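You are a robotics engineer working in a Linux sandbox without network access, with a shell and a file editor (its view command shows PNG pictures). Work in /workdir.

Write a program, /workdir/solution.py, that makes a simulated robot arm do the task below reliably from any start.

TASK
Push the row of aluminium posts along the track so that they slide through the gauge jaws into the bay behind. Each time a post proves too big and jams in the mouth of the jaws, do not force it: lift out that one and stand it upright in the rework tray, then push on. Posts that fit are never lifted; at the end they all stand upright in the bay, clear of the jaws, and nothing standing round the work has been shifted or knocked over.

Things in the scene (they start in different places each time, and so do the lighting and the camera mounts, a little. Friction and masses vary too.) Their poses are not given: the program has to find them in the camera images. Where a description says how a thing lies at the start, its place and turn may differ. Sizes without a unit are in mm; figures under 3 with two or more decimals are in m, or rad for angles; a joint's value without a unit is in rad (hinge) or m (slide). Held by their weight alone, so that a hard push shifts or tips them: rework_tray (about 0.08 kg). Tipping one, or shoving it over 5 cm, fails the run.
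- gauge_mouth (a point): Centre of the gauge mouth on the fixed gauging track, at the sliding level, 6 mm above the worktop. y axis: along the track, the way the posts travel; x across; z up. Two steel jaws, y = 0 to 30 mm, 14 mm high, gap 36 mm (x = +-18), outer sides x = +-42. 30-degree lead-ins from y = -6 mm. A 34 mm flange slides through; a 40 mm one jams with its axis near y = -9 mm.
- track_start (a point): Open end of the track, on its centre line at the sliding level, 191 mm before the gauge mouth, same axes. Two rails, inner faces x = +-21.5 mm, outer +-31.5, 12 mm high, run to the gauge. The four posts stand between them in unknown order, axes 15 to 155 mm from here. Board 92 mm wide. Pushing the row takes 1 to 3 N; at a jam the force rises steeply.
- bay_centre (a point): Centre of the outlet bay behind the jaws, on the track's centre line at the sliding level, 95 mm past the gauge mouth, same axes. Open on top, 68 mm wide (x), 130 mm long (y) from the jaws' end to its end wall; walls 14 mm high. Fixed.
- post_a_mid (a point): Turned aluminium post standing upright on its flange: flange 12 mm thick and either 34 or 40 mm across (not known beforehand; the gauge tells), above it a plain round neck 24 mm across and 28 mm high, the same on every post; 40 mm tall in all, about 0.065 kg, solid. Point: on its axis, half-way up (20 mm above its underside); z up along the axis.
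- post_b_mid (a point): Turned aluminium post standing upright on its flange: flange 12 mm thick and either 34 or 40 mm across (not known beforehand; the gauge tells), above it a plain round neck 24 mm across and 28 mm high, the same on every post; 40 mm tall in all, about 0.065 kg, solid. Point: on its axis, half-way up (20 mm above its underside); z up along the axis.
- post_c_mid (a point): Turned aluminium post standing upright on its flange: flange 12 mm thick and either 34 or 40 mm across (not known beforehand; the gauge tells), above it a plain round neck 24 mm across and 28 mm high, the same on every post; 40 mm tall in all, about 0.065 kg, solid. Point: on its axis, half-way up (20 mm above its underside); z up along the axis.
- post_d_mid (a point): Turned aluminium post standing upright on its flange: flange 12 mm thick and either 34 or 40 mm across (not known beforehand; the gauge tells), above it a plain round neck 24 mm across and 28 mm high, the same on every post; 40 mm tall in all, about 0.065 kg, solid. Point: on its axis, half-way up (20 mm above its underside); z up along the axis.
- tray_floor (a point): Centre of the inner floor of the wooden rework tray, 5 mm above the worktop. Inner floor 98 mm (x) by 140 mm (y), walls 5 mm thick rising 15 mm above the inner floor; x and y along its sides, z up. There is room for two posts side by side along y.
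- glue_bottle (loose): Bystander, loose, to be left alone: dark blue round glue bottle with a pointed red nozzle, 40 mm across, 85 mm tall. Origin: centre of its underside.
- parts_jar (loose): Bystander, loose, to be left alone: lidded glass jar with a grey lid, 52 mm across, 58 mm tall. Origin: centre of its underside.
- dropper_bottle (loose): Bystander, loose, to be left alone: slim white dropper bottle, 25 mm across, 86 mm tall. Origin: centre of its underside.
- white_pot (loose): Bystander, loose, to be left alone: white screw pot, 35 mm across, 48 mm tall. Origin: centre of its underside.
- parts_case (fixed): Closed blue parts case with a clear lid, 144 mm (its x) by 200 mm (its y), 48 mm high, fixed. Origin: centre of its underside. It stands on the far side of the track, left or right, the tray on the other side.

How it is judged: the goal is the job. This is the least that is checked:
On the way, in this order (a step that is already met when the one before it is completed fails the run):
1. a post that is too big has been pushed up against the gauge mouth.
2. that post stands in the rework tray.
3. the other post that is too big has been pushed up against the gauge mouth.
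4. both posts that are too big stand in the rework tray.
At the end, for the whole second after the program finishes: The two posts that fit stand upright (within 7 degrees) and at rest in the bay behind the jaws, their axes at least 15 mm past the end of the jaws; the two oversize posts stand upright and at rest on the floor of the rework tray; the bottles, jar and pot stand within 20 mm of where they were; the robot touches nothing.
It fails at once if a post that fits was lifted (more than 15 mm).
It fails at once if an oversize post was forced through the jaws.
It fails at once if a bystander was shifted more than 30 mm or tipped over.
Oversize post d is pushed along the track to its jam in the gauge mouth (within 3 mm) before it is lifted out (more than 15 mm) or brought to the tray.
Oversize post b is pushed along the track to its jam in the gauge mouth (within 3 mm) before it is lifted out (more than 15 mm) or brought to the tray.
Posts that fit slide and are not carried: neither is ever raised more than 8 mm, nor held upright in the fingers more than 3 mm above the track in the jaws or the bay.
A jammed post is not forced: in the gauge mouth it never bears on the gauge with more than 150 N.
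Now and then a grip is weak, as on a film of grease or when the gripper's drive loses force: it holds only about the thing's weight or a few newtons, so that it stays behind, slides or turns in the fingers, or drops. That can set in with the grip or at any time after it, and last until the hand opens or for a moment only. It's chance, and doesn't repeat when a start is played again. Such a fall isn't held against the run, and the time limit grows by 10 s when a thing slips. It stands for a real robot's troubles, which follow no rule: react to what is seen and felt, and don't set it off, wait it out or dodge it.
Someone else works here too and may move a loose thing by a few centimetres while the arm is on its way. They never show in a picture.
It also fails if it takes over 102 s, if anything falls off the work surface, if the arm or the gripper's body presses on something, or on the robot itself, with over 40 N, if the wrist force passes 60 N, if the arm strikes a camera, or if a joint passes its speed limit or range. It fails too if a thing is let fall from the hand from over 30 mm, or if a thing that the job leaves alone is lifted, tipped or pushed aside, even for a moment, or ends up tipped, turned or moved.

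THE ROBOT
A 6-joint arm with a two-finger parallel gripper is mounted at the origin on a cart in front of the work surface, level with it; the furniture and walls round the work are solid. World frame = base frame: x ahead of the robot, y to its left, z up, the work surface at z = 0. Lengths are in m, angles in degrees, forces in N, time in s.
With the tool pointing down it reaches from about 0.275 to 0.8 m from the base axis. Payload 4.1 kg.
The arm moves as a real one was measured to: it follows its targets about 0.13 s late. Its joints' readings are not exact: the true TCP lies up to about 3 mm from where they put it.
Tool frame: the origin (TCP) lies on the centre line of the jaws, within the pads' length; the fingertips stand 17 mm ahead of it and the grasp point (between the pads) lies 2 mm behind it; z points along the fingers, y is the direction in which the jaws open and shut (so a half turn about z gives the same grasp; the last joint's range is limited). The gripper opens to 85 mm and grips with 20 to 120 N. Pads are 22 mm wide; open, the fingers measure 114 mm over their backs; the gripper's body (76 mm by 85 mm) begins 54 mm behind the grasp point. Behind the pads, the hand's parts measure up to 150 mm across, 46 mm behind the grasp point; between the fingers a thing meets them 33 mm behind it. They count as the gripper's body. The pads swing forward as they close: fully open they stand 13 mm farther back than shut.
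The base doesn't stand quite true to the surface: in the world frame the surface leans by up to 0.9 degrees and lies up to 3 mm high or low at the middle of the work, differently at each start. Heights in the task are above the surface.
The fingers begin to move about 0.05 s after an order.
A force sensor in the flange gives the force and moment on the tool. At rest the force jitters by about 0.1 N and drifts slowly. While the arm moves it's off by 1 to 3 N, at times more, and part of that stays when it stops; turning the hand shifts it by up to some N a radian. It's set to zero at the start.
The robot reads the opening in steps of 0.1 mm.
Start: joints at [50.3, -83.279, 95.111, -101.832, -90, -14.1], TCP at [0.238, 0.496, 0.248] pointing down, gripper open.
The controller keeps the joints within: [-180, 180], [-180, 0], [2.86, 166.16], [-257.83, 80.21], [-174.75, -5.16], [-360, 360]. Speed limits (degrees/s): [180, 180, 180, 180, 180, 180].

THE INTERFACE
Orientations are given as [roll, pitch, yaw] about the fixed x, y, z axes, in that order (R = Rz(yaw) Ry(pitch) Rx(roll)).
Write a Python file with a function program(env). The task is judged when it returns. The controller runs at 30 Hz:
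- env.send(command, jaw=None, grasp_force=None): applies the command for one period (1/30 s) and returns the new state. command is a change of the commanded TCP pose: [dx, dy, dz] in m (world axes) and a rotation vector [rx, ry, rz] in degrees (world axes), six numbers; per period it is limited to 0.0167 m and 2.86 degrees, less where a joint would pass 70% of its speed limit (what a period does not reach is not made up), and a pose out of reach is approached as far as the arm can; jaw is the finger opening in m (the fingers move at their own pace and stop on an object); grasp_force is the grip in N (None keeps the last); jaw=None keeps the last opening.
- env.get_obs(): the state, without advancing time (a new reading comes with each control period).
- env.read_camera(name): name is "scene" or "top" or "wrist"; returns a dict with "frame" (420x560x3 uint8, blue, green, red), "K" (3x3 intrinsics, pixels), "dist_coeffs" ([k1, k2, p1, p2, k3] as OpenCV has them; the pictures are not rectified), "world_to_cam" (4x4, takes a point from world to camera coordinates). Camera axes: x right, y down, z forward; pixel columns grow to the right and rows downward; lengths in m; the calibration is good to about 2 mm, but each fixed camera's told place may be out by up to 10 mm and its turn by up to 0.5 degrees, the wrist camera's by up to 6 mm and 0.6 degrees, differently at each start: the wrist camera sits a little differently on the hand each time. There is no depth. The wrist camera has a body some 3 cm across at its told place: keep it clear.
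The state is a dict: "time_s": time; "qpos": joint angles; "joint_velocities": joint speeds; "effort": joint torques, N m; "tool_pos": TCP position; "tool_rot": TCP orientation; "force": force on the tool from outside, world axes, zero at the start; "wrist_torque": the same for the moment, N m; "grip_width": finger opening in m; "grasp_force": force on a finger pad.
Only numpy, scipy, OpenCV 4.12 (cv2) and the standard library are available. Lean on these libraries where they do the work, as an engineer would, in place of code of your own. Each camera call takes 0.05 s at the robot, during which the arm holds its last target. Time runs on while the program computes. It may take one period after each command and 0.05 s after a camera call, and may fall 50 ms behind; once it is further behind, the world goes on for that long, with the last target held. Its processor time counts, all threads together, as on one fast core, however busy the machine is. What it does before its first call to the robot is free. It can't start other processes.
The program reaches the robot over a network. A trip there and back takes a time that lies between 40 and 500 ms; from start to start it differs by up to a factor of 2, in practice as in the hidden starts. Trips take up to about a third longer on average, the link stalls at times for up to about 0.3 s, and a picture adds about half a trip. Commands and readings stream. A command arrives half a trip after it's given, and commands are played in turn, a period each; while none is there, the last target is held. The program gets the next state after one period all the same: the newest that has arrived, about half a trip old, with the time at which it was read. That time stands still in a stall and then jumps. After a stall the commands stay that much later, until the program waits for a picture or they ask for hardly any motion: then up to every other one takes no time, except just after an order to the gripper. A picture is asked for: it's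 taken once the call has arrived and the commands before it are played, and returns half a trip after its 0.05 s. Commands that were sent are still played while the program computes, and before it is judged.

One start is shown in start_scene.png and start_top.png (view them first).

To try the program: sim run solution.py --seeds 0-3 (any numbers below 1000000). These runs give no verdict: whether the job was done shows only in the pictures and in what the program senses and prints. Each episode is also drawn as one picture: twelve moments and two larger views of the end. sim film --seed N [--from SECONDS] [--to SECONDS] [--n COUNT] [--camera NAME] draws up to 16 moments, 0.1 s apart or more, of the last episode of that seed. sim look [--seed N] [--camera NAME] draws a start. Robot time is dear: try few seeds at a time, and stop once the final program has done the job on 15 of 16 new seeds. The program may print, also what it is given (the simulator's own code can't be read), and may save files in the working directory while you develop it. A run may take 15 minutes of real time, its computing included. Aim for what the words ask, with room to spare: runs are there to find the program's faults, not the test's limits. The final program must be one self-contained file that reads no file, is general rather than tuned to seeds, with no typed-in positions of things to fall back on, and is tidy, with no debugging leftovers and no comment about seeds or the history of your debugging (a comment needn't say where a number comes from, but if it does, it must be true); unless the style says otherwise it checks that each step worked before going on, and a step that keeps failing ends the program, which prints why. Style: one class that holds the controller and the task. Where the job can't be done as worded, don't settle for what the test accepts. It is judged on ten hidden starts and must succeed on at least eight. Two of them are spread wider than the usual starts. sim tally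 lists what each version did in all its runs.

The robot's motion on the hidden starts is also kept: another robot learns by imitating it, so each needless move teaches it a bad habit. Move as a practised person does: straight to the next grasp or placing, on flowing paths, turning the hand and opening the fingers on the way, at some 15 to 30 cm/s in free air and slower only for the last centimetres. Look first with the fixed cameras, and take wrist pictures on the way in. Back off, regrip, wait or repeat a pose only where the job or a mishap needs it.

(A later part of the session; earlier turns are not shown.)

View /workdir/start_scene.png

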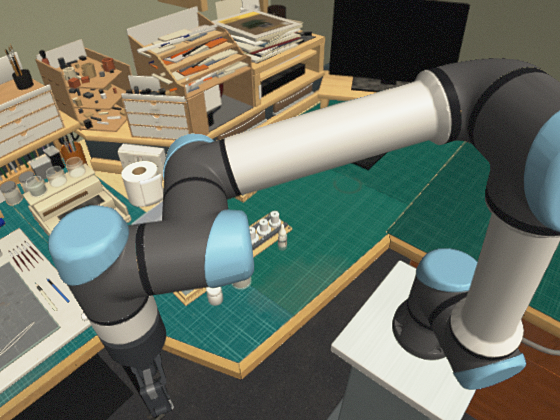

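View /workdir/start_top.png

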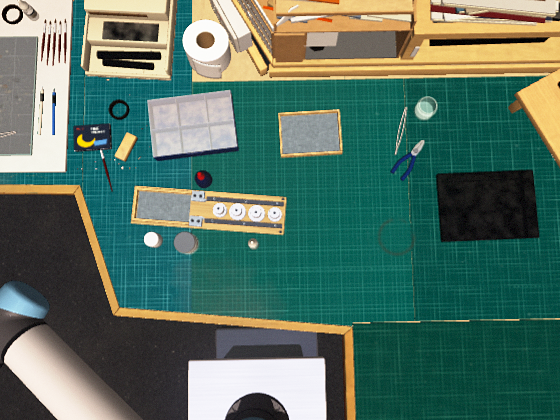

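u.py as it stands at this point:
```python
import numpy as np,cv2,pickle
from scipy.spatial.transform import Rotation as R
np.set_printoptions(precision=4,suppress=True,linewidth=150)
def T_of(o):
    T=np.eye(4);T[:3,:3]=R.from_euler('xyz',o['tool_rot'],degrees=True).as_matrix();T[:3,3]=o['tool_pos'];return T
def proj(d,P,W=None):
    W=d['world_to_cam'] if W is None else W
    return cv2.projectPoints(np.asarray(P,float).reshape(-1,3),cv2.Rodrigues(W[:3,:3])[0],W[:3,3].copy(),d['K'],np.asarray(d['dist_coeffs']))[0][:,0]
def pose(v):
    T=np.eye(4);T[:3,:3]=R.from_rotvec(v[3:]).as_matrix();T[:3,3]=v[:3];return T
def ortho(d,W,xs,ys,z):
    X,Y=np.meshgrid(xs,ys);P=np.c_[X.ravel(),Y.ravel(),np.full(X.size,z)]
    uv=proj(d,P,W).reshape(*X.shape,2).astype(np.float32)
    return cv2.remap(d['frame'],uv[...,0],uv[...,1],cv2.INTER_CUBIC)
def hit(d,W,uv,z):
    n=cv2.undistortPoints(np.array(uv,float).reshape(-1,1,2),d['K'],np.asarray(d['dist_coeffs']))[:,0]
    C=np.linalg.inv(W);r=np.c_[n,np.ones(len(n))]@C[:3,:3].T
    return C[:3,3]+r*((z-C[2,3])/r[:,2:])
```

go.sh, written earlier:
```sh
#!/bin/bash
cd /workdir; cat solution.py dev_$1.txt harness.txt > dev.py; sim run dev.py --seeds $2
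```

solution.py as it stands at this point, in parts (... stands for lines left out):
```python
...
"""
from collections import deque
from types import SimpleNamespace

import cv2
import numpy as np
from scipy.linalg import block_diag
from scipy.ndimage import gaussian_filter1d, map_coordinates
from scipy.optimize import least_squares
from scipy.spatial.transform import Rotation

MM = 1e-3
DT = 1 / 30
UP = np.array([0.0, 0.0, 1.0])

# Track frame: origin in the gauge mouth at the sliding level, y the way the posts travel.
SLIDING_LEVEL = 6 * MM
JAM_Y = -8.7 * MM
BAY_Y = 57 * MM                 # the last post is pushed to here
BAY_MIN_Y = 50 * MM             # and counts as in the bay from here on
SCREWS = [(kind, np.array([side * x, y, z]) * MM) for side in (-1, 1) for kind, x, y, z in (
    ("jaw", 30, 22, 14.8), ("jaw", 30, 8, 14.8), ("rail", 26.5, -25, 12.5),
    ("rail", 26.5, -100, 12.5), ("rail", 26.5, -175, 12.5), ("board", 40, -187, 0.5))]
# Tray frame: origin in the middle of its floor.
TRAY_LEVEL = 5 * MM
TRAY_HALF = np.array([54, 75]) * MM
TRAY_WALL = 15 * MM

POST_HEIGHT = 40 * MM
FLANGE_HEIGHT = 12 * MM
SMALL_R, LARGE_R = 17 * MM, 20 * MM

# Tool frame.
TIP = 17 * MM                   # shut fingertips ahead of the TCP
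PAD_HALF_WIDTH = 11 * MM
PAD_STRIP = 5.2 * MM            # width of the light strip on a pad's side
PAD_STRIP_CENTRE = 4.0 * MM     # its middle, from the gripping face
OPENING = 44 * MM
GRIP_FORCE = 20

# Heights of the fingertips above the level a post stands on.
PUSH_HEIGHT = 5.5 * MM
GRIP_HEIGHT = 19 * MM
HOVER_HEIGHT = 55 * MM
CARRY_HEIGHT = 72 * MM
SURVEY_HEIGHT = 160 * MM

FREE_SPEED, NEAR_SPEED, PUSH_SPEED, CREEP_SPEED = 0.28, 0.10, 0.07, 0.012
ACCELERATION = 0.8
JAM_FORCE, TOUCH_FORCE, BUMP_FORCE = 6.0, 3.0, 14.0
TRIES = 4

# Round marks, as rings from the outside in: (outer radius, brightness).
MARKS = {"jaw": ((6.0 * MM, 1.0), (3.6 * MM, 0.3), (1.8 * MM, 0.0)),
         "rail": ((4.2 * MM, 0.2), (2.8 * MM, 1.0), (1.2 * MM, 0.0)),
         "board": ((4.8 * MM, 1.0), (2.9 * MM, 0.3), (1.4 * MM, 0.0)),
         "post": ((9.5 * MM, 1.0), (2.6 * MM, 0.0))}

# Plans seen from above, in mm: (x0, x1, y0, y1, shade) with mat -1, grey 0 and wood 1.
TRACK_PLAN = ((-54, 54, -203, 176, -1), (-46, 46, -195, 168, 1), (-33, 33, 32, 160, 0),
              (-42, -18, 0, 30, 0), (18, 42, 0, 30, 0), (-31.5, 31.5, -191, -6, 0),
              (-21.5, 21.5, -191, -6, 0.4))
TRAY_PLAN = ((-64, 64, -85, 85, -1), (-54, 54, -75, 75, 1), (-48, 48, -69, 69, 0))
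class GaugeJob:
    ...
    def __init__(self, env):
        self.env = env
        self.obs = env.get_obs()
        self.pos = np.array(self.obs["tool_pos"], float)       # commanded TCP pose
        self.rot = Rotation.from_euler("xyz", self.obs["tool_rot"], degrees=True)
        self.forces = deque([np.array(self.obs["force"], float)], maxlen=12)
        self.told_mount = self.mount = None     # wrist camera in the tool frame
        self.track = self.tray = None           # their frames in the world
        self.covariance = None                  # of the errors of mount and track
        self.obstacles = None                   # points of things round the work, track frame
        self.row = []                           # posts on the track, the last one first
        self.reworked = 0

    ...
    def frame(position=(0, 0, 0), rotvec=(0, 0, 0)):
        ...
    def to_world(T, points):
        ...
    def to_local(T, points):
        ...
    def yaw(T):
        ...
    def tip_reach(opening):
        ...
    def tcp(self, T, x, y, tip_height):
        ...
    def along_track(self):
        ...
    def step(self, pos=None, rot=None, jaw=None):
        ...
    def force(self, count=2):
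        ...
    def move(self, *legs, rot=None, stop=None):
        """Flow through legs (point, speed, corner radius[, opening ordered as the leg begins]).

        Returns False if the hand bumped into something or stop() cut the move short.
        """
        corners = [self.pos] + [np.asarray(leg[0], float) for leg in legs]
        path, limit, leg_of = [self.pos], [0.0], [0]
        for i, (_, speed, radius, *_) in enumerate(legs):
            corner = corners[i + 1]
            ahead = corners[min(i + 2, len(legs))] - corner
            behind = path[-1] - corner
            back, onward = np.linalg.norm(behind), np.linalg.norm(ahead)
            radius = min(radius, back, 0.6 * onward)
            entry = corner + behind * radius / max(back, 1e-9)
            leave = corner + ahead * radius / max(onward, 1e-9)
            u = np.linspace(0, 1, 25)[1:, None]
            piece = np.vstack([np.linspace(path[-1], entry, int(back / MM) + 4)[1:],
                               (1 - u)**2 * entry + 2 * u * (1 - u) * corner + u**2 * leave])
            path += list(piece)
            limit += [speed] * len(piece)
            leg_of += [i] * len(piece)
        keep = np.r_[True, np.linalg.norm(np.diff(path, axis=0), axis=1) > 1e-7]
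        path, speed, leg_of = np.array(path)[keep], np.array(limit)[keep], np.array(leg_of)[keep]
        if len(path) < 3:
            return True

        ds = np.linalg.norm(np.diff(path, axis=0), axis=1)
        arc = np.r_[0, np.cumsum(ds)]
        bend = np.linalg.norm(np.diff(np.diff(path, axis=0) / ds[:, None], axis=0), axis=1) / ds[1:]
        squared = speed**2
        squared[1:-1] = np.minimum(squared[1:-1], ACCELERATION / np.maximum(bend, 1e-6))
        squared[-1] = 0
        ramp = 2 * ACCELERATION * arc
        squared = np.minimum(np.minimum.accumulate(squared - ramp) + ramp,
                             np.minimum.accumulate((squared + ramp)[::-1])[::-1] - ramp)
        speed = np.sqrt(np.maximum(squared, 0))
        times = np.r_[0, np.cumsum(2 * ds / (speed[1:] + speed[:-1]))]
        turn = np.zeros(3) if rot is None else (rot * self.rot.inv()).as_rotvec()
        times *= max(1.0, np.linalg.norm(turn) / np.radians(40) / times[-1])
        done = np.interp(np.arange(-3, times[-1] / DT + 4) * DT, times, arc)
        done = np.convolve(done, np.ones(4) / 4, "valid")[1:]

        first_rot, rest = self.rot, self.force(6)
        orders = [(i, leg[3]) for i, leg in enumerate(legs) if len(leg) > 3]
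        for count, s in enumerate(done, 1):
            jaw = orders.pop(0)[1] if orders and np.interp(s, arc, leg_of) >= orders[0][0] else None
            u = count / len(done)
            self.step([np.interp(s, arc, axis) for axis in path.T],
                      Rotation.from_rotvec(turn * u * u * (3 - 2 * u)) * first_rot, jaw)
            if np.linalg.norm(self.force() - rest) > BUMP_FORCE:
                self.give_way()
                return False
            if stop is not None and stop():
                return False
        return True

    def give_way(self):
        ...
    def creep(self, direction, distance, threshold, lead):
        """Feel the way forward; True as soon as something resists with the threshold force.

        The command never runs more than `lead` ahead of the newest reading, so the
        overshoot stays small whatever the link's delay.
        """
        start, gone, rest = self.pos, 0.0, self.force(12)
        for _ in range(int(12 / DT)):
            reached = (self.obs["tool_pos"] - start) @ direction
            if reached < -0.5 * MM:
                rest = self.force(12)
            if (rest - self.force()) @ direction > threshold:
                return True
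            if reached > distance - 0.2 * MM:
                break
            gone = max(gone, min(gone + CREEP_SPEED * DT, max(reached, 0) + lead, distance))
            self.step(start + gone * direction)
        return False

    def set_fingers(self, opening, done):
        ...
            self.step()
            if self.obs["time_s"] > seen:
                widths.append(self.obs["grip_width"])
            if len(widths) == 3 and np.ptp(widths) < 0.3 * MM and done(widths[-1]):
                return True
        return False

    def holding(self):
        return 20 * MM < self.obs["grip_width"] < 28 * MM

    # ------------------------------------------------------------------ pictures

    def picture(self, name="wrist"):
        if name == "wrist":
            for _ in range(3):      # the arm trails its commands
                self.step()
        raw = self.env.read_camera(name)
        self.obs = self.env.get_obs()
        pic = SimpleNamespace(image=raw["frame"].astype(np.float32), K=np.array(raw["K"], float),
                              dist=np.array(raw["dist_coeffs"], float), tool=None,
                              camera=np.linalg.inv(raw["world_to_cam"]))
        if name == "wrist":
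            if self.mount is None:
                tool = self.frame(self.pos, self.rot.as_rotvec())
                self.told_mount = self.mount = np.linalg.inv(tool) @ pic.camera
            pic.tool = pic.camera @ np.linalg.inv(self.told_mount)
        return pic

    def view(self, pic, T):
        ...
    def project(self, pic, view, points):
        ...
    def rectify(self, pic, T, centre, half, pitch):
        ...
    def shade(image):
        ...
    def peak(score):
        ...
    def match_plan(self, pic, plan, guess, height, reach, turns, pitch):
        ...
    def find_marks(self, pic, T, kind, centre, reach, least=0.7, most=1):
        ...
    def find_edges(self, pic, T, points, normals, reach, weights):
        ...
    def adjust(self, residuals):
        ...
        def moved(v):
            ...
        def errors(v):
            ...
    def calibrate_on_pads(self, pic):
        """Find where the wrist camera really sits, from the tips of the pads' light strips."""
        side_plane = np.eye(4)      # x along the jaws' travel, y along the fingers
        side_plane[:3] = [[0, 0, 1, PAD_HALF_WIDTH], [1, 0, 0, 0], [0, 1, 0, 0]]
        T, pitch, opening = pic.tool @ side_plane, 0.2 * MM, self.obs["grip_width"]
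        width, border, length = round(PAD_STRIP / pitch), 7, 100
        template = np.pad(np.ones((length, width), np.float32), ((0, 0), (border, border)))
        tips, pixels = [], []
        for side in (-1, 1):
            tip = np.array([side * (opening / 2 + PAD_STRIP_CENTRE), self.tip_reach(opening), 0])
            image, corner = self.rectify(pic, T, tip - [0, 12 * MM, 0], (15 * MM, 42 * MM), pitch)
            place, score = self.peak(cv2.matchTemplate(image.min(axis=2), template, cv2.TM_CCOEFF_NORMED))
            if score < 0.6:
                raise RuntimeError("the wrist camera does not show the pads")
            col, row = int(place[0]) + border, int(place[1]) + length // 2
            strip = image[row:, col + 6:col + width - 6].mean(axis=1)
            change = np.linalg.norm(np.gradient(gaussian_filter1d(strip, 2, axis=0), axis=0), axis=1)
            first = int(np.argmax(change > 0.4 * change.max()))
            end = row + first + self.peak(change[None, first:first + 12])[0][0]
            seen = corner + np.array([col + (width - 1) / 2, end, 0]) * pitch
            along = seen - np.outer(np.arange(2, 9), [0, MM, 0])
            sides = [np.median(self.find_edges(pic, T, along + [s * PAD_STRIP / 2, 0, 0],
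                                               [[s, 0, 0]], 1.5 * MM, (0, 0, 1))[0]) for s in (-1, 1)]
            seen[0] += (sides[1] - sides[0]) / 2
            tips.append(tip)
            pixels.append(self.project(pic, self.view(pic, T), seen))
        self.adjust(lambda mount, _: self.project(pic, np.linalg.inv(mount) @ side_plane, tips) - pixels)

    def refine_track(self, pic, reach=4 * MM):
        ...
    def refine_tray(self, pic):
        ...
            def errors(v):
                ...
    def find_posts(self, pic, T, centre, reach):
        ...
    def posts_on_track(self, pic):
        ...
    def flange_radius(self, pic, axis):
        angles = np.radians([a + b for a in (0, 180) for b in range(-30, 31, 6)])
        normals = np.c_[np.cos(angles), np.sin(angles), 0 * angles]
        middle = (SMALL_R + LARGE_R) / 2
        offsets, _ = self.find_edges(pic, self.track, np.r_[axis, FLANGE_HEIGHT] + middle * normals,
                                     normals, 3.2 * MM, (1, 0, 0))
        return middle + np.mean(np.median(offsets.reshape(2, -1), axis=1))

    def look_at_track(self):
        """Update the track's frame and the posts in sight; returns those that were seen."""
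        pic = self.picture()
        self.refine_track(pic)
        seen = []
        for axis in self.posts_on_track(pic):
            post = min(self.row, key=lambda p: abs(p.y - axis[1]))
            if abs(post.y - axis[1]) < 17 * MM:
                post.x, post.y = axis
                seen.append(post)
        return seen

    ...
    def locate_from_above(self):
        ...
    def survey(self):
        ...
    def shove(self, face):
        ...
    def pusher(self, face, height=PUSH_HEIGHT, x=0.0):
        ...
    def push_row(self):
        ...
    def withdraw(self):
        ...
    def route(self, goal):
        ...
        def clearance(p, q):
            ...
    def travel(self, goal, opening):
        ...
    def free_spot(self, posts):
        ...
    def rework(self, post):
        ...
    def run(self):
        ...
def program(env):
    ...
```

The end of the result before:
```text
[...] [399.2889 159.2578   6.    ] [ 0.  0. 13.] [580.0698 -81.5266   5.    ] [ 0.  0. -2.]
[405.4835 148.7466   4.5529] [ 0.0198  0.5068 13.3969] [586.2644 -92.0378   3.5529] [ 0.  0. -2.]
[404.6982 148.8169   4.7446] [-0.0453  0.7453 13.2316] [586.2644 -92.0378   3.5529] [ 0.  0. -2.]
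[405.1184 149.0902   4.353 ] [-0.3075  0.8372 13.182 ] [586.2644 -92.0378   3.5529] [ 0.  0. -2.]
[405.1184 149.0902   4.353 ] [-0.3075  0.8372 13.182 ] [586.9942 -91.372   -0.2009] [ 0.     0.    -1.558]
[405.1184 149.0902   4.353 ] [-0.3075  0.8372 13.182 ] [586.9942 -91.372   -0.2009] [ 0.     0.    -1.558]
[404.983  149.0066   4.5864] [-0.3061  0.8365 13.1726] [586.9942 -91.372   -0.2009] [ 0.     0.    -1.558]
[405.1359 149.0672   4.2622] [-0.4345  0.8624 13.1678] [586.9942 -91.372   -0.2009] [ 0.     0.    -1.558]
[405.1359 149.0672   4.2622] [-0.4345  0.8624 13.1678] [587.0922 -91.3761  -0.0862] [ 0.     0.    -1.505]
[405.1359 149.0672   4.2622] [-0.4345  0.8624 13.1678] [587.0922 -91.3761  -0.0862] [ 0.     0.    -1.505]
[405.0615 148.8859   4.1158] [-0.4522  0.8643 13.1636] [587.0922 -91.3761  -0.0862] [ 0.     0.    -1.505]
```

```bash
cd /workdir; cat > ik.py <<'E'
from u import *
from scipy.optimize import least_squares
d=[.1625,0,0,.1333,.0997,.0996];a=[0,-.425,-.3922,0,0,0];al=[np.pi/2,0,0,np.pi/2,-np.pi/2,0]
def fk(q):
    T=pose([0,0,0,0,0,np.pi]);o=[]
    for i in range(6):
        T=T@pose([0,0,d[i],0,0,q[i]])@pose([a[i],0,0,al[i],0,0]);o.append(T)
    return o
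q0=np.radians([50.3,-83.279,95.111,-101.832,-90,-14.1])
T0=np.eye(4);T0[:3,:3]=R.from_euler('xyz',[180,0,64.4],degrees=True).as_matrix();T0[:3,3]=[.2376,.496,.2483]
E=np.linalg.inv(fk(q0)[-1])@T0;print(E)
for r,phi in((.4,-40),(.5,-30),(.6,-20),(.45,10),(.65,-10)):
  q=q0.copy()
  for b in(0,25,50,72):
    Rm=R.from_euler('xyz',[180,-b,phi+90],degrees=True);p=np.array([r*np.cos(np.radians(phi)),r*np.sin(np.radians(phi)),.035])
    def f(q):
        T=fk(q)[-1]@E;return np.r_[T[:3,3]-p,(R.from_matrix(T[:3,:3])*Rm.inv()).as_rotvec()*.3]
    q=least_squares(f,q).x
    print(r,phi,b,np.degrees(q).round(),[x[2,3].round(3) for x in fk(q)[2:]],Rm.as_matrix()[:,2].round(2),Rm.as_matrix()[2,0].round(2))
E
python3 ik.py
```

```text
[[-0.      1.      0.     -0.0007]
 [-1.      0.      0.     -0.0003]
 [ 0.     -0.      1.      0.1563]
 [ 0.      0.      0.      1.    ]]
0.4 -40 0 [ 159. -215.  106.   19.  -90.  109.] [np.float64(0.291), np.float64(0.291), np.float64(0.291), np.float64(0.191)] [ 0. -0. -1.] -0.0
0.4 -40 25 [ 144. -217.  104.   25. -115.   94.] [np.float64(0.27), np.float64(0.27), np.float64(0.267), np.float64(0.177)] [ 0.27  0.32 -0.91] 0.42
0.4 -40 50 [ 131. -225.  100.   25. -139.   77.] [np.float64(0.182), np.float64(0.182), np.float64(0.199), np.float64(0.135)] [ 0.49  0.59 -0.64] 0.77
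0.4 -40 72 [ 125. -238.   98.   12. -157.   50.] [np.float64(0.052), np.float64(0.052), np.float64(0.114), np.float64(0.083)] [ 0.61  0.73 -0.31] 0.95
0.5 -30 0 [ -45.  -75.  121. -136.  -90. -105.] [np.float64(0.291), np.float64(0.291), np.float64(0.291), np.float64(0.191)] [ 0. -0. -1.] 0.0
0.5 -30 25 [ -57.  -73.  119. -124.  -68. -120.] [np.float64(0.288), np.float64(0.288), np.float64(0.267), np.float64(0.177)] [ 0.21  0.37 -0.91] 0.42
0.5 -30 50 [ -66.  -65.  113. -103.  -52. -138.] [np.float64(0.256), np.float64(0.256), np.float64(0.199), np.float64(0.135)] [ 0.38  0.66 -0.64] 0.77
0.5 -30 72 [ -70.  -54.  105.  -78.  -43. -160.] [np.float64(0.203), np.float64(0.203), np.float64(0.114), np.float64(0.083)] [ 0.48  0.82 -0.31] 0.95
0.6 -20 0 [ -33.  -64.  104. -130.  -90. -103.] [np.float64(0.291), np.float64(0.291), np.float64(0.291), np.float64(0.191)] [ 0. -0. -1.] 0.0
0.6 -20 25 [ -43.  -62.  102. -120.  -67. -115.] [np.float64(0.285), np.float64(0.285), np.float64(0.267), np.float64(0.177)] [ 0.14  0.4  -0.91] 0.42
0.6 -20 50 [ -50.  -56.   97. -101.  -49. -132.] [np.float64(0.251), np.float64(0.251), np.float64(0.199), np.float64(0.135)] [ 0.26  0.72 -0.64] 0.77
0.6 -20 72 [ -54.  -46.   89.  -73.  -38. -155.] [np.float64(0.2), np.float64(0.2), np.float64(0.114), np.float64(0.083)] [ 0.33  0.89 -0.31] 0.95
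0.45 10 0 [  -7.  -81.  129. -138.  -90. -107.] [np.float64(0.291), np.float64(0.291), np.float64(0.291), np.float64(0.191)] [ 0.  0. -1.] 0.0
0.45 10 25 [ -20.  -79.  126. -124.  -69. -123.] [np.float64(0.29), np.float64(0.29), np.float64(0.267), np.float64(0.177)] [-0.07  0.42 -0.91] 0.42
0.45 10 50 [ -29.  -70.  121. -104.  -54. -142.] [np.float64(0.259), np.float64(0.259), np.float64(0.199), np.float64(0.135)] [-0.13  0.75 -0.64] 0.77
0.45 10 72 [ -33.  -58.  113.  -80.  -46. -162.] [np.float64(0.204), np.float64(0.204), np.float64(0.114), np.float64(0.083)] [-0.17  0.94 -0.31] 0.95
0.65 -10 0 [ -22.  -58.   95. -127.  -90. -102.] [np.float64(0.291), np.float64(0.291), np.float64(0.291), np.float64(0.191)] [ 0. -0. -1.] 0.0
0.65 -10 25 [ -31.  -57.   93. -117.  -67. -113.] [np.float64(0.283), np.float64(0.283), np.float64(0.267), np.float64(0.177)] [ 0.07  0.42 -0.91] 0.42
0.65 -10 50 [ -38.  -50.   89.  -99.  -47. -130.] [np.float64(0.248), np.float64(0.248), np.float64(0.199), np.float64(0.135)] [ 0.13  0.75 -0.64] 0.77
0.65 -10 72 [ -42.  -41.   79.  -70.  -36. -153.] [np.float64(0.199), np.float64(0.199), np.float64(0.114), np.float64(0.083)] [ 0.17  0.94 -0.31] 0.95
```

```bash
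cd /workdir; python3 - <<'E'
s=open('solution.py').read()
def rep(a,b):
    global s
    assert s.count(a)==1,a
    s=s.replace(a,b)
rep("from scipy.ndimage import gaussian_filter1d, map_coordinates\nfrom scipy.optimize import least_squares","from scipy.ndimage import distance_transform_edt, gaussian_filter1d, map_coordinates\nfrom scipy.optimize import least_squares, minimize")
rep("OPENING = 44 * MM","PAD_STRIP_SHORT = 3.0 * MM      # it ends this far short of the fingertip\nOPENING = 44 * MM")
rep("self.tip_reach(opening), 0])","\n                            self.tip_reach(opening) - PAD_STRIP_SHORT, 0])")
s=s.replace("PAD_STRIP_CENTRE), \n","PAD_STRIP_CENTRE),\n")
rep("JAM_FORCE, TOUCH_FORCE, BUMP_FORCE = 6.0, 3.0, 14.0\nTRIES = 4","JAM_FORCE, TOUCH_FORCE, BUMP_FORCE = 6.0, 2.5, 14.0\nTRIES = 3\nGRIP_TRIES = 6")
rep("SURVEY_HEIGHT = 160 * MM","OVER_ALL_HEIGHT = 125 * MM\nSURVEY_HEIGHT = 160 * MM")
rep("SMALL_R, LARGE_R = 17 * MM, 20 * MM","SMALL_R, LARGE_R, NECK_R, DOT_R = 17 * MM, 20 * MM, 12 * MM, 2.6 * MM")
rep("(2.6 * MM, 0.0))}","(DOT_R, 0.0))}")
rep("""        self.obstacles = None                   # points of things round the work, track frame
        self.row = []                           # posts on the track, the last one first
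        self.reworked = 0
""","""        self.free_force = self.force()          # reading with nothing touched
        self.floor_map = None                   # distances from the things round the work
        self.row = []                           # posts on the track, the last one first
        self.in_tray = []                       # (x, y) of the posts standing in the tray
        self.last_held = None                   # where the hand last felt the post
""")
rep("first_rot, rest = self.rot, self.force(6)","first_rot = self.rot\n        bump = max(BUMP_FORCE, np.linalg.norm(self.force() - self.free_force) + 10)")
rep("if np.linalg.norm(self.force() - rest) > BUMP_FORCE:","if np.linalg.norm(self.force() - self.free_force) > bump:")
rep("""            if reached < -0.5 * MM:
                rest = self.force(12)
""","")
rep("""    def holding(self):
        return 20 * MM < self.obs["grip_width"] < 28 * MM
""","""    def lost(self):
        \"\"\"True once the fingers no longer stand a neck's width apart.\"\"\"
        if abs(self.obs["grip_width"] - 2 * NECK_R) > 4 * MM:
            return True
        self.last_held = np.array(self.obs["tool_pos"])
        return False
""")
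rep("""            pic.tool = pic.camera @ np.linalg.inv(self.told_mount)
""","""            pic.tool = pic.camera @ np.linalg.inv(self.told_mount)
            self.free_force = np.array(self.obs["force"], float)
""")
s=s[:s.index("    def look_at_track(self):")]
s+='''    def look_at_track(self):
        """Update the track's frame and the posts in sight; returns those that were seen."""
        pic = self.picture()
        self.refine_track(pic)
        seen = []
        for axis in self.posts_on_track(pic):
            post = min(self.row, key=lambda p: abs(p.y - axis[1]))
            if abs(post.y - axis[1]) < 12 * MM:
                post.x, post.y = axis
                seen.append(post)
        return seen

    def sag_in_hand(self, pic):
        """How far the post has slid down between the pads, judged by the dot on its top."""
        top = TIP + GRIP_HEIGHT - POST_HEIGHT
        dots = self.find_marks(pic, pic.tool, "post", (4 * MM, 0, top), (12 * MM, 3 * MM))
        if not dots:
            return None
        eye = self.mount[:3, 3]
        return dots[0][0] * (top - eye[2]) / (eye[0] - dots[0][0])

    @staticmethod
    def outline(axis, sight):
        """Visible edges of an oversize post seen along `sight`: points, tangents, weights."""
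        side = np.cross(axis, sight + 1e-6)
        side /= np.linalg.norm(side)
        points, tangents = [], []
        for height, radius, count in ((0, LARGE_R, 32), (FLANGE_HEIGHT, LARGE_R, 32),
                                      (FLANGE_HEIGHT, NECK_R, 20), (POST_HEIGHT, NECK_R, 20),
                                      (POST_HEIGHT, DOT_R, 10)):
            angles = np.linspace(0, 2 * np.pi, count, endpoint=False)[:, None]
            spokes = np.cos(angles) * side + np.sin(angles) * np.cross(axis, side)
            points.append(height * axis + radius * spokes)
            tangents.append(np.cross(axis, spokes))
        heights = np.arange(2 * MM, POST_HEIGHT, 4 * MM)[:, None]
        for sign in (-1, 1):
            points.append(heights * axis + sign * side * np.where(heights < FLANGE_HEIGHT, LARGE_R, NECK_R))
            tangents.append(np.tile(axis, (len(heights), 1)))
        points, tangents = np.vstack(points), np.vstack(tangents)
        probes = points[:, None] - np.arange(1, 50, 1.5)[:, None] * MM * sight
        height = probes @ axis
        radius = np.linalg.norm(probes - height[..., None] * axis, axis=2) + 0.3 * MM
        hidden = (height > 0.1 * MM) & (((height < FLANGE_HEIGHT - 0.1 * MM) & (radius < LARGE_R))
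                                        | ((height < POST_HEIGHT - 0.1 * MM) & (radius < NECK_R)))
        shown = ~hidden.any(axis=1)
        return points[shown], tangents[shown], np.linalg.norm(np.cross(tangents[shown], sight), axis=1)

    @staticmethod
    def lowest(axis):
        """Height of an oversize post's lowest point above the centre of its underside."""
        level = np.hypot(axis[0], axis[1])
        return min(-LARGE_R * level, FLANGE_HEIGHT * axis[2] - LARGE_R * level,
                   POST_HEIGHT * axis[2] - NECK_R * level)

    def ground(self, point):
        """Height of the tray's floor, the track's board or the worktop under a point."""
        in_tray, on_track = self.to_local(self.tray, point), self.to_local(self.track, point)
        if (abs(in_tray[:2]) < TRAY_HALF).all():
            return point[2] - in_tray[2]
        on_board = abs(on_track[0]) < 46 * MM and -195 * MM < on_track[1] < 168 * MM
        return point[2] - on_track[2] - (0 if on_board else SLIDING_LEVEL)

    def standing_posts(self):
        """Centres of the undersides of the posts that are accounted for."""
        return ([self.to_world(self.track, (post.x, post.y, 0)) for post in self.row]
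                + [self.to_world(self.tray, (x, y, 0)) for x, y in self.in_tray])

    def fit_stray(self, pic, near, reach):
        """Match a post's outline, in any attitude, to the edges within reach of `near`.

        Returns the centre of its underside, its axis and the quality of the match.
        """
        view = self.view(pic, np.eye(4))
        camera = np.linalg.inv(view)
        eye, middle, stride = camera[:3, 3], 18 * MM, 3

        def edge_maps(blur):
            smooth = cv2.GaussianBlur(pic.image, (0, 0), blur)
            gx, gy = (cv2.Sobel(smooth, -1, dx, 1 - dx, scale=blur / 8) for dx in (1, 0))
            size = np.sqrt(np.mean(gx * gx + gy * gy, axis=2)) + 1e-3
            gain = np.tanh(size / 7)**2 / size**2
            return np.mean(gx * gx - gy * gy, axis=2) * gain, np.mean(2 * gx * gy, axis=2) * gain

        def drawn(base, points, tangents):
            """Pixels of an outline and twice the angle of its normals."""
            a, b = self.project(pic, view, base + np.stack([points, points + MM * tangents]))
            return a, 2 * np.arctan2(b[:, 1] - a[:, 1], b[:, 0] - a[:, 0]) + np.pi

        def unit(v):
            return v / np.linalg.norm(v, axis=-1, keepdims=True)

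        # Slide the outline of each attitude over coarse maps of the edges' directions.
        cos, sin = edge_maps(1.3)
        border = 50
        maps = [np.pad(cv2.blur(cv2.dilate(np.float32(cos * np.cos(a) + sin * np.sin(a)), np.ones((4, 4))),
                                (3, 3))[::stride, ::stride], border) for a in np.arange(8) * np.pi / 4]
        rows, cols = np.array(maps[0].shape) - 2 * border
        grid = np.float64(np.mgrid[:cols, :rows].T * stride)
        rays = cv2.undistortPoints(grid.reshape(-1, 1, 2), pic.K, pic.dist).reshape(rows, cols, 2)
        rays = np.dstack([rays, np.ones((rows, cols))]) @ camera[:3, :3].T
        centre = np.r_[near[:2], self.ground(near) + middle]
        places = eye + rays * (centre[2] - eye[2]) / rays[..., 2:]
        allowed = np.linalg.norm(places - centre, axis=2) < reach
        for other in self.standing_posts():
            allowed &= np.linalg.norm(places[..., :2] - other[:2], axis=2) > 22 * MM
        sight, origin, candidates = unit(centre - eye), self.project(pic, view, centre), []
        for tilt in np.radians([0, 18, 36, 60, 85, 106]):
            for heading in np.linspace(0, 2 * np.pi, 1 + int(24 * np.sin(tilt)), endpoint=False):
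                axis = np.r_[np.sin(tilt) * np.array([np.cos(heading), np.sin(heading)]), np.cos(tilt)]
                points, tangents, weights = self.outline(axis, sight)
                pixels, angles = drawn(centre - middle * axis, points, tangents)
                cells = np.clip(np.round((pixels - origin) / stride).astype(int) + border, 0, 2 * border)
                score = sum(np.float32(w) * maps[int(round(a * 4 / np.pi)) % 8][r:r + rows, c:c + cols]
                            for (c, r), a, w in zip(cells, angles, weights)) * allowed
                cell = np.unravel_index(np.argmax(score), score.shape)
                turn = Rotation.from_rotvec(np.cross(sight, unit(rays[cell])))
                candidates.append((score[cell] / weights.sum(), places[cell], turn.apply(axis)))

        # Polish the best few on the picture's own edges.
        def polish(place, axis, cos, sin):
            points, tangents, weights = self.outline(axis, unit(place - eye))
            points = points - middle * axis
            sideways = np.linalg.svd(axis[None])[2][1:]
            floor = self.ground(place)

            def pose(v):
                return place + v[:3] * MM, cv2.Rodrigues(v[3:] @ sideways / 20)[0]

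            def misfit(v):
                at, turn = pose(v)
                pixels, angles = drawn(at, points @ turn.T, tangents @ turn.T)
                match = sum(map_coordinates(m, pixels.T[::-1], order=1) * f(angles)
                            for m, f in ((cos, np.cos), (sin, np.sin)))
                tilted = turn @ axis
                gap = at[2] - middle * tilted[2] + self.lowest(tilted) - floor
                return -match @ weights / weights.sum() + 0.03 * np.log1p((gap / (4 * MM))**2)

            fit = minimize(misfit, np.zeros(5), method="Nelder-Mead", options=dict(
                initial_simplex=np.vstack([np.zeros(5), 1.5 * np.eye(5)]), xatol=0.1, fatol=1e-3, maxfev=160))
            at, turn = pose(fit.x)
            return -fit.fun, at, turn @ axis

        for blur, keep in ((2.0, 8), (1.0, 3), (0.8, 1)):
            candidates.sort(key=lambda c: -c[0])
            fine = edge_maps(blur)
            candidates = [polish(place, axis, *fine) for _, place, axis in candidates[:keep]]
        quality, place, axis = candidates[0]
        return place - middle * axis, axis, quality

    # ------------------------------------------------------------------ finding the way

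    def room(self, points):
        """Distance from points to the nearest thing that stands round the track and the tray."""
        distances, corner, pitch = self.floor_map
        cells = (np.asarray(points)[..., :2] - corner[:2]) / pitch
        return map_coordinates(distances, [cells[..., 1], cells[..., 0]], order=1, mode="nearest")

    def off_work(self, points):
        """Distance from points to the track's board or the tray."""
        on_track = self.to_local(self.track, points)[..., :2] + [0, 14 * MM]
        in_tray = self.to_local(self.tray, points)[..., :2]
        return np.minimum((abs(on_track) - [46 * MM, 182 * MM]).max(axis=-1),
                          (abs(in_tray) - TRAY_HALF).max(axis=-1))

    def route(self, start, goal):
        """Legs from start to goal, both at carrying height, that go round what stands about."""
        def clear(p, q):
            return self.room(np.linspace(p, q, 60)).min() >= wanted

        wanted = min(38 * MM, 0.9 * self.room([start, goal]).min())
        across = np.cross(UP, goal - start) / max(np.linalg.norm(goal - start), 1e-9)
        vias = [start + share * (goal - start) + across * side * MM
                for share in (0.15, 0.3, 0.5, 0.7, 0.85) for side in range(-90, 91, 12)]
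        vias.sort(key=lambda v: np.linalg.norm(v - start) + np.linalg.norm(v - goal))
        points = [] if clear(start, goal) else next(
            ([via] for via in vias if clear(start, via) and clear(via, goal)),
            [np.r_[end[:2], OVER_ALL_HEIGHT + TIP] for end in (start, goal)])
        return [(point, FREE_SPEED, 30 * MM) for point in points + [goal]]

    def go(self, *legs, rot=None):
        """A move in free air, where any contact is a fault."""
        if not self.move(*legs, rot=rot):
            raise RuntimeError("the hand met something in what should be free air")

    def travel(self, goal, opening, rot=None):
        """Take the empty hand, which is above the posts, to another such point."""
        high = self.pos[2] > OVER_ALL_HEIGHT + TIP
        legs = [(goal, FREE_SPEED, 0)] if high else self.route(self.pos, goal)
        if np.linalg.norm(goal - self.pos) < 40 * MM:
            self.step(jaw=opening)
        else:
            legs[0] += (opening,)
        self.go(*legs, rot=self.along_track() if rot is None else rot)

    def above(self, point, tip_height):
        return np.r_[point[:2], self.ground(point) + tip_height + TIP]

    # ------------------------------------------------------------------ survey

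    def locate_from_above(self, pic):
        """Rough frames of track and tray from the top camera."""
        for name, plan, level, turns in (("track", TRACK_PLAN, SLIDING_LEVEL, range(0, 360, 5)),
                                         ("tray", TRAY_PLAN, TRAY_LEVEL, range(-90, 90, 6))):
            T, _ = self.match_plan(pic, plan, self.frame(np.r_[REACH_CENTRE, level]), 8 * MM, 0.3,
                                   turns, 4 * MM)
            T, score = self.match_plan(pic, plan, T, 8 * MM, 15 * MM, range(-4, 5), 2 * MM)
            if score < 0.6:
                raise RuntimeError(f"the top camera does not show the {name}")
            yield T

    def map_floor(self, pic):
        """Map everything that is not bare mat, track or tray."""
        pitch = 3 * MM
        image, corner = self.rectify(pic, np.eye(4), np.r_[REACH_CENTRE, 35 * MM], (0.35, 0.55), pitch)
        taken = (self.shade(image) > -0.4) | (image[..., 1] < 0.45 * np.median(image[..., 1]))
        rows, cols = np.indices(taken.shape)
        taken &= self.off_work(corner + np.dstack([cols, rows, 0 * rows]) * pitch) > 8 * MM
        taken = cv2.morphologyEx(np.uint8(taken), cv2.MORPH_OPEN, np.ones((3, 3)))
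        self.floor_map = (distance_transform_edt(taken == 0) * pitch, corner, pitch)

    def read_row(self, y, count):
        """Look down on the track from high above its point y; returns the picture and the posts' axes."""
        for attempt in range(TRIES):
            self.travel(self.tcp(self.track, 0, y, SURVEY_HEIGHT + attempt * 25 * MM), FULLY_OPEN)
            pic = self.picture()
            if not self.row:
                self.track, _ = self.match_plan(pic, TRACK_PLAN, self.track, 8 * MM, 35 * MM,
                                                range(-3, 4), 2 * MM)
            screws = self.refine_track(pic, 6 * MM)
            axes = self.posts_on_track(pic)
            if screws >= 4 and len(axes) == count:
                return pic, axes
        raise RuntimeError(f"{count} posts should stand on the track, but {len(axes)} are seen upright")

    def survey(self):
        """Look from above, then measure track and posts closely on the way to the row's end."""
        top = self.picture("top")
        self.track, self.tray = self.locate_from_above(top)
        self.map_floor(top)
        self.covariance = np.diag(np.r_[[3.5 * MM] * 3, [np.radians(0.35)] * 3,
                                        15 * MM, 15 * MM, 3 * MM, np.radians([0.6, 0.6, 2])]**2)
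        self.calibrate_on_pads(self.picture())
        rough = self.track
        pic, axes = self.read_row(-85 * MM, 4)
        for axis in axes:
            large = self.flange_radius(pic, axis) > SMALL_R + 1.2 * MM
            self.row.append(SimpleNamespace(x=axis[0], y=axis[1], radius=LARGE_R if large else SMALL_R))

        # The top camera's error is common to all that it placed.
        shift = self.track[:3, 3] - rough[:3, 3]
        self.tray = self.frame(self.tray[:3, 3] + shift, self.yaw(self.tray) * UP)
        distances, corner, pitch = self.floor_map
        self.floor_map = (distances, corner + shift, pitch)

    def recount(self):
        """Find the posts on the track again when they are not where they were left."""
        _, axes = self.read_row((self.row[0].y + self.row[-1].y) / 2 + 10 * MM, len(self.row))
        for post, axis in zip(self.row, axes):
            post.x, post.y = axis

    # ------------------------------------------------------------------ pushing

    def pusher(self, face, height=PUSH_HEIGHT):
        """TCP position that puts the front of the shut fingers at y = face on the track."""
        return self.tcp(self.track, 0, face - PAD_HALF_WIDTH, height)

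    def face(self, tcp):
        return self.to_local(self.track, tcp - TIP * UP)[1] + PAD_HALF_WIDTH

    def close_up(self, face):
        """Book a push of the fingers up to y = face: the posts close up ahead of them."""
        for post in self.row:
            post.y = max(post.y, face + post.radius)
            face = post.y + post.radius

    def push_row(self):
        """Push the row until a post jams, which is returned, or until all of it is in the bay.

        The gauge decides; the flanges' looks only tell where to feel for a jam.
        The hand ends above the jammed post, open, or else above the row's end.
        """
        last, gap = self.row[0], 7 * MM
        self.travel(self.pusher(last.y - last.radius - gap, HOVER_HEIGHT), 0.0)
        if last not in self.look_at_track():
            self.recount()
            return None
        if self.obs["grip_width"] > 2 * MM:
            self.set_fingers(0.0, lambda width: width < 2 * MM)
        behind = last.y - last.radius - gap
        legs = [(self.pusher(behind, POST_HEIGHT + 3 * MM), FREE_SPEED, 6 * MM),
                (self.pusher(behind), NEAR_SPEED, 4 * MM)]
        jammed = None
        for index, post in reversed(list(enumerate(self.row))):
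            if post.radius < LARGE_R or post.y > 0:
                continue
            jam = JAM_Y - post.radius - sum(2 * p.radius for p in self.row[:index])
            free = self.move(*legs, (self.pusher(jam - 1.5 * MM), PUSH_SPEED, 0))
            legs = []
            if not free or self.creep(self.track[:3, 1], 9 * MM, JAM_FORCE, 1.5 * MM):
                face = self.face(self.obs["tool_pos"])
                jammed = post if face > jam - 5 * MM else None
                break
        else:
            free = self.move(*legs, (self.pusher(BAY_Y - last.radius), PUSH_SPEED, 0))
            face = self.face(self.pos)
        self.close_up(face)

        face = self.face(self.pos) - 6 * MM
        legs = [(self.pusher(face, PUSH_HEIGHT + MM), NEAR_SPEED, 3 * MM),
                (self.pusher(face, HOVER_HEIGHT + 3 * MM), FREE_SPEED, 14 * MM)]
        if jammed is not None:
            legs.append((self.tcp(self.track, 0, JAM_Y, HOVER_HEIGHT), FREE_SPEED, 0, OPENING))
        elif not free:
            print("The push met a resistance that is no jam at the gauge; starting it again.")
        self.go(*legs)
        if jammed is not None and jammed in self.look_at_track() and abs(jammed.y - JAM_Y) < 2.5 * MM:
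            return jammed
        return None

    # ------------------------------------------------------------------ reworking

    def grip(self):
        """Close on a neck; a grip that feels weak is opened and made again."""
        for _ in range(TRIES):
            self.set_fingers(0.0, lambda width: width < OPENING - 8 * MM)
            self.last_held = self.pos
            if self.lost():
                return False
            if self.obs["grasp_force"] > GRIP_FORCE / 3:
                break
            self.set_fingers(OPENING, lambda width: width > OPENING - 3 * MM)
        else:
            return False
        return True

    def let_go(self):
        if not self.set_fingers(OPENING, lambda width: width > OPENING - 10 * MM):
            raise RuntimeError("the fingers do not open")

    def free_spot(self):
        """Place in the tray for the next post: the end away from the gauge is filled first."""
        far = -1 if self.to_local(self.tray, self.track[:3, 3])[1] > 0 else 1
        spots = np.array([(x, far * y) for x in (0, 12, -12, 22, -22) for y in (31, -31, 42, -42)]) * MM
        room = [min([np.linalg.norm(spot - post) for post in self.in_tray] + [54 * MM]) for spot in spots]
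        return spots[int(np.argmax(room))]

    def carry_to_tray(self):
        """Lift the gripped post and stand it in the tray; False if it is not seen standing there."""
        lift = self.above(self.pos, CARRY_HEIGHT + 3 * MM)
        lift[2] = max(lift[2], self.tcp(self.track, 0, 0, CARRY_HEIGHT)[2])
        goal = self.tcp(self.tray, *self.free_spot(), CARRY_HEIGHT)
        aslant = (self.rot * self.along_track().inv()).magnitude() > np.radians(5)
        if aslant and not self.move((lift, 0.2, 0), stop=self.lost):
            return False
        if not self.move((lift, 0.2, 14 * MM), *self.route(lift, goal), rot=self.along_track(), stop=self.lost):
            return False
        for _ in range(TRIES):
            pic = self.picture()
            if self.lost():
                return False
            if self.refine_tray(pic):
                break
            self.move((self.pos + 45 * MM * UP, FREE_SPEED, 0))
        else:
            raise RuntimeError("the wrist camera does not show the tray")

        spot, sag = self.free_spot(), self.sag_in_hand(pic)
        early = 22 * MM if sag is None else min(1.3 * abs(sag) + 2 * MM, 22 * MM)
        print("sag", sag)
        if not self.move((self.tcp(self.tray, *spot, CARRY_HEIGHT - 6 * MM), FREE_SPEED, 6 * MM),
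                         (self.tcp(self.tray, *spot, GRIP_HEIGHT + early + 12 * MM), 0.2, 0),
                         (self.tcp(self.tray, *spot, GRIP_HEIGHT + early), NEAR_SPEED, 0), stop=self.lost):
            if self.lost():
                return False
        else:
            t = self.creep(-UP, early + 3 * MM, TOUCH_FORCE, 1.2 * MM)
            print("touch", t, (self.to_local(self.tray, self.obs["tool_pos"])[2] - TIP - GRIP_HEIGHT) / MM)
        self.last_held = self.pos
        self.let_go()
        self.go((self.tcp(self.tray, *spot, CARRY_HEIGHT), 0.2, 0))
        pic = self.picture()
        self.refine_tray(pic)
        return self.book_in_tray(pic, spot)

    def book_in_tray(self, pic, spot):
        """Count a post as reworked if it stands upright on the tray's floor near the spot."""
        for axis in self.find_posts(pic, self.tray, spot, 8 * MM):
            upright = np.linalg.norm(self.flange_centre(pic, self.tray, axis) - axis) < 2.5 * MM
            if upright and (abs(axis) < TRAY_HALF - 23 * MM).all():
                self.in_tray.append(axis)
                return True
        return False

    def find_stray(self):
        """Look for the post where the hand last felt it; returns the picture, its base and its axis."""
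        self.let_go()
        near = self.last_held
        if self.pos[2] < self.above(self.pos, HOVER_HEIGHT)[2]:
            self.go((self.above(self.pos, CARRY_HEIGHT), 0.2, 0))
        for height, reach in ((CARRY_HEIGHT + 6 * MM, 0.06), (SURVEY_HEIGHT, 0.16), (0.24, 0.3)):
            self.travel(self.above(near, height), OPENING if height < SURVEY_HEIGHT else FULLY_OPEN)
            pic = self.picture()
            if self.off_work(self.pos) < 60 * MM and self.to_local(self.track, self.pos)[0] > 60 * MM:
                self.refine_tray(pic)
            base, axis, quality = self.fit_stray(pic, near, reach)
            print("stray", self.to_local(self.track, base) / MM, axis, quality)
            if quality > 0.5:
                return pic, base, axis
        raise RuntimeError("a post slipped from the fingers and is nowhere to be seen")

    def hand_for(self, base, axis):
        """Turn of the hand for a post that stands or leans: along its axis, with room for the fingers."""
        lean = Rotation.align_vectors([axis], [UP])[0] if axis[2] < np.cos(np.radians(6)) else Rotation.identity()
        turns = [lean * Rotation.from_rotvec(a * UP, degrees=True) * self.along_track()
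                 for a in (0, 30, -30, 60, -60, 90)]

        def room(rot):
            fingers = base + 30 * MM * axis + np.outer([-1, 1], rot.apply([0, 30 * MM, 0]))
            posts = [np.linalg.norm((fingers - other)[:, :2], axis=1).min() - NECK_R
                     for other in self.standing_posts()]
            return min([self.room(fingers).min(), 22 * MM] + posts)

        return max(turns, key=room)

    def reach_for(self, tips, rot):
        """Bring the open fingertips to a point along the hand's own axis, feeling the last stretch."""
        ahead = rot.apply(UP)
        goal = tips - TIP * ahead
        self.travel(goal - (CARRY_HEIGHT - 10 * MM) * ahead, OPENING, rot)
        if self.obs["grip_width"] > OPENING + 3 * MM:
            self.set_fingers(OPENING, lambda width: width < OPENING + 3 * MM)
        if (not self.move((goal - 14 * MM * ahead, NEAR_SPEED, 0))
                or self.creep(ahead, 14 * MM, 2 * TOUCH_FORCE, 1.5 * MM)):
            self.move((self.obs["tool_pos"] - 3 * MM * ahead, NEAR_SPEED, 0))

    def open_ground(self):
        """A bare place on the mat with room for the hand to lean over, and the way the hand then points."""
        grid = np.mgrid[0.34:0.62:0.02, -0.4:0.4:0.02, 0:1].reshape(3, -1).T
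        grid = grid[abs(np.linalg.norm(grid, axis=1) - 0.52) < 0.11]
        onward = np.cross(UP, grid) / np.linalg.norm(grid, axis=1, keepdims=True)
        back = np.arange(0, 0.31, 0.025)
        corridor = grid[:, None] - back[:, None] * onward[:, None]
        room = np.minimum(self.room(corridor), self.off_work(corridor)) + 0.2 * np.maximum(back - 0.1, 0)
        best = np.argmax(np.minimum(room.min(axis=1), 75 * MM)
                         - 0.02 * np.linalg.norm(grid - self.pos, axis=1))
        return grid[best], np.arctan2(onward[best, 1], onward[best, 0])

    def set_upright(self, base, axis):
        """Pick up a lying post, swing the hand over and let the post settle on its flange on the mat."""
        rot = Rotation.from_euler("xyz", [np.pi, 0, np.arctan2(axis[1], axis[0])])
        tips = base + 29 * MM * axis - 11 * MM * UP
        tips[2] = max(tips[2], self.ground(tips) + 4 * MM)
        self.reach_for(tips, rot)
        if not self.grip():
            return
        held_base, held_axis = rot.inv().apply([base - self.pos, axis])
        site, heading = self.open_ground()
        lean = Rotation.from_euler("xyz", [np.pi, -min(np.arccos(axis[2]), np.radians(72)), heading])
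        base = np.r_[site[:2], self.ground(site) - self.lowest(lean.apply(held_axis))]
        goal = base - lean.apply(held_base)
        if not (self.move((self.above(self.pos, OVER_ALL_HEIGHT), 0.2, 0), stop=self.lost)
                and self.move((self.above(goal, OVER_ALL_HEIGHT), FREE_SPEED, 0), rot=self.along_track(),
                              stop=self.lost)):
            return
        if (self.move((goal + 45 * MM * UP, NEAR_SPEED, 0), rot=lean, stop=self.lost)
                and self.move((goal + 7 * MM * UP, NEAR_SPEED, 0), stop=self.lost)):
            self.creep(-UP, 12 * MM, TOUCH_FORCE, 1.2 * MM)
        self.let_go()
        self.last_held = base
        self.go((self.pos + 60 * MM * UP, NEAR_SPEED, 0))
        self.go((self.above(base, CARRY_HEIGHT + 6 * MM), FREE_SPEED, 0), rot=self.along_track())

    def rework(self, post):
        """Lift the jammed post out and stand it in the tray, fetching it again if it slips."""
        self.row.remove(post)
        self.move((self.tcp(self.track, post.x, post.y, GRIP_HEIGHT), NEAR_SPEED, 0))
        for _ in range(GRIP_TRIES):
            if self.grip() and self.carry_to_tray():
                return
            print("The post slipped; looking for it.")
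            for _ in range(TRIES):
                pic, base, axis = self.find_stray()
                if self.book_in_tray(pic, self.to_local(self.tray, base)[:2]):
                    return
                if axis[2] > np.cos(np.radians(35)):
                    break
                self.set_upright(base, axis)
            else:
                raise RuntimeError("a fallen post could not be stood up again")
            rot = self.hand_for(base, axis)
            if axis[2] > np.cos(np.radians(6)):
                self.travel(base + (HOVER_HEIGHT + TIP) * UP, OPENING, rot)
                self.move((base + (GRIP_HEIGHT + TIP) * UP, NEAR_SPEED, 0))
            else:
                self.reach_for(base + GRIP_HEIGHT * axis, rot)
        raise RuntimeError("the post keeps slipping from the fingers")

    # ------------------------------------------------------------------ the job

    def run(self):
        self.survey()
        print([(round(p.y / MM, 1), p.radius) for p in self.row])
        setbacks = 0
        while self.row:
            if self.row[0].y < BAY_MIN_Y:
                jammed = self.push_row()
                if jammed is not None:
                    self.rework(jammed)
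                    continue
            if self.row[0].y >= BAY_MIN_Y:
                if len(self.look_at_track()) < len(self.row):
                    self.recount()
                if self.row[0].y >= BAY_MIN_Y:
                    break
            setbacks += 1
            if setbacks > TRIES:
                raise RuntimeError("the row cannot be pushed on")
        print(f"Done: {len(self.row)} posts stand in the bay and {len(self.in_tray)} in the rework tray.")


def program(env):
    try:
        GaugeJob(env).run()
    except RuntimeError as reason:
        print(f"Stopped: {reason}.")
'''
rep("OPENING = 44 * MM","OPENING, FULLY_OPEN = 44 * MM, 85 * MM")
rep("UP = np.array([0.0, 0.0, 1.0])\n","UP = np.array([0.0, 0.0, 1.0])\nREACH_CENTRE = (0.54, 0.0)      # middle of the arm's reach; the search for things spreads from here\n")
rep('''    def look_at_track(self):''','''    def flange_centre(self, pic, T, axis):
        """Centre of the flange of an oversize post whose top is seen over `axis`."""
        eye = np.linalg.inv(self.view(pic, T))[:3, 3]
        angles = np.arctan2(*(eye[:2] - axis)[::-1]) + np.radians(np.r_[-100:101:8])
        normals = np.c_[np.cos(angles), np.sin(angles), 0 * angles]
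        offsets, _ = self.find_edges(pic, T, np.r_[axis, FLANGE_HEIGHT] + LARGE_R * normals,
                                     normals, 5 * MM, (1, 1, 1))
        fit = least_squares(lambda v: normals[:, :2] @ v - offsets / MM, np.zeros(2), loss="soft_l1")
        return axis + fit.x * MM

    def look_at_track(self):''')
open('solution.py','w').write(s)
E
cat > dev_touch.txt <<'E'
class Dev(GaugeJob):
    def creep(self,d,*a):
        r=super().creep(d,*a)
        if abs(d[2])<.5: print('jam',r,'face',round(self.face(self.obs['tool_pos'])*1e3,2))
        return r
    def close_up(self,face):
        super().close_up(face)
        if self.row[0].y>.05:
            here=self.pos.copy()
            self.move((here-self.track[:3,1]*0.004,0.05,0))
            for _ in range(15): self.step()
            t=self.creep(-UP,0.012,3,0.0006)
            print('floor touch',t,(self.to_local(self.track,self.obs['tool_pos'])[2]-TIP)*1e3)
            self.move((here-self.track[:3,1]*0.002,0.05,0))
    def run(self):
        try: super().run()
        finally: self.picture('top')
E
./go.sh touch 2-5
```

```text
seed 2: ran (33.77 s, 0.17 s of it while the program computed)
  peaks (forces smoothed over 0.04 s; joint_speed as a share of its limit): {'wrist_N': 11.66, 'joint_speed': 0.27}; upsets: ['rework_tray was moved 19 mm at 4.0 s']
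  printed:
    [(np.float64(-169.3), 0.017), (np.float64(-125.1), 0.017), (np.float64(-83.1), 0.02), (np.float64(-39.8), 0.02)]
    jam True face -134.88
    sag 0.00046240711884162997
    touch True 1.6006558280522547
    jam True face -94.74
    sag 0.00024954092883308323
    touch True 2.302189811008288
    floor touch True -0.11970295609380066
    Done: 2 posts stand in the bay and 2 in the rework tray.
    mount [ 3.8 -0.6 -0.5] log 0.05789
seed 3: ran (38.16 s, 0.56 s of it while the program computed)
  peaks (forces smoothed over 0.04 s; joint_speed as a share of its limit): {'wrist_N': 12.12, 'joint_speed': 0.3}; upsets: ['rework_tray was moved 25 mm at 3.1 s']
  printed:
    [(np.float64(-169.2), 0.017), (np.float64(-126.6), 0.02), (np.float64(-82.4), 0.017), (np.float64(-39.0), 0.02)]
    jam True face -135.0
    sag 0.0007362552301937
    touch True 1.2368915901714121
    jam True face -61.53
    The post slipped; looking for it.
    stray [-8.42691230e-02 -1.03125072e+01 -5.62830109e-03] [-0.02408457  0.04057464  0.9988862 ] 0.5924361803601425
    sag 0.002628479477882826
    touch True 1.967197156591719
    floor touch True -0.3377671329974734
    Done: 2 posts stand in the bay and 2 in the rework tray.
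    mount [-1.4 -0.7  2. ] log 0.07192
seed 4: stopped at 21.51 s: the force at the wrist passed 60 N (21.51 s, 0.17 s of it while the program computed)
  peaks (forces smoothed over 0.04 s; joint_speed as a share of its limit): {'wrist_N': 60.71, 'joint_speed': 0.27}
  printed:
    [(np.float64(-169.1), 0.02), (np.float64(-125.6), 0.02), (np.float64(-83.5), 0.02), (np.float64(-38.3), 0.02)]
    jam False face -141.35
    jam False face -101.57
    The push met a resistance that is no jam at the gauge; starting it again.
    mount [-1.4 -0.3 -4.1] log 0.06206
seed 5: ran (10.41 s, 0.16 s of it while the program computed)
  peaks (forces smoothed over 0.04 s; joint_speed as a share of its limit): {'wrist_N': 52.84, 'joint_speed': 0.28}
  printed:
    [(np.float64(-169.9), 0.02), (np.float64(-125.1), 0.02), (np.float64(-82.3), 0.017), (np.float64(-38.6), 0.02)]
    jam False face -135.38
    The push met a resistance that is no jam at the gauge; starting it again.
    Stopped: the hand met something in what should be free air
    mount [-4.4 -2.1 -2.2] log 0.06591
seed 2 drawn, picture: /workdir/pics/film_8_2.png
seed 3 drawn, picture: /workdir/pics/film_8_3.png
seed 4 drawn, picture: /workdir/pics/film_8_4.png
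seed 5 drawn, picture: /workdir/pics/film_8_5.png
4 run
```

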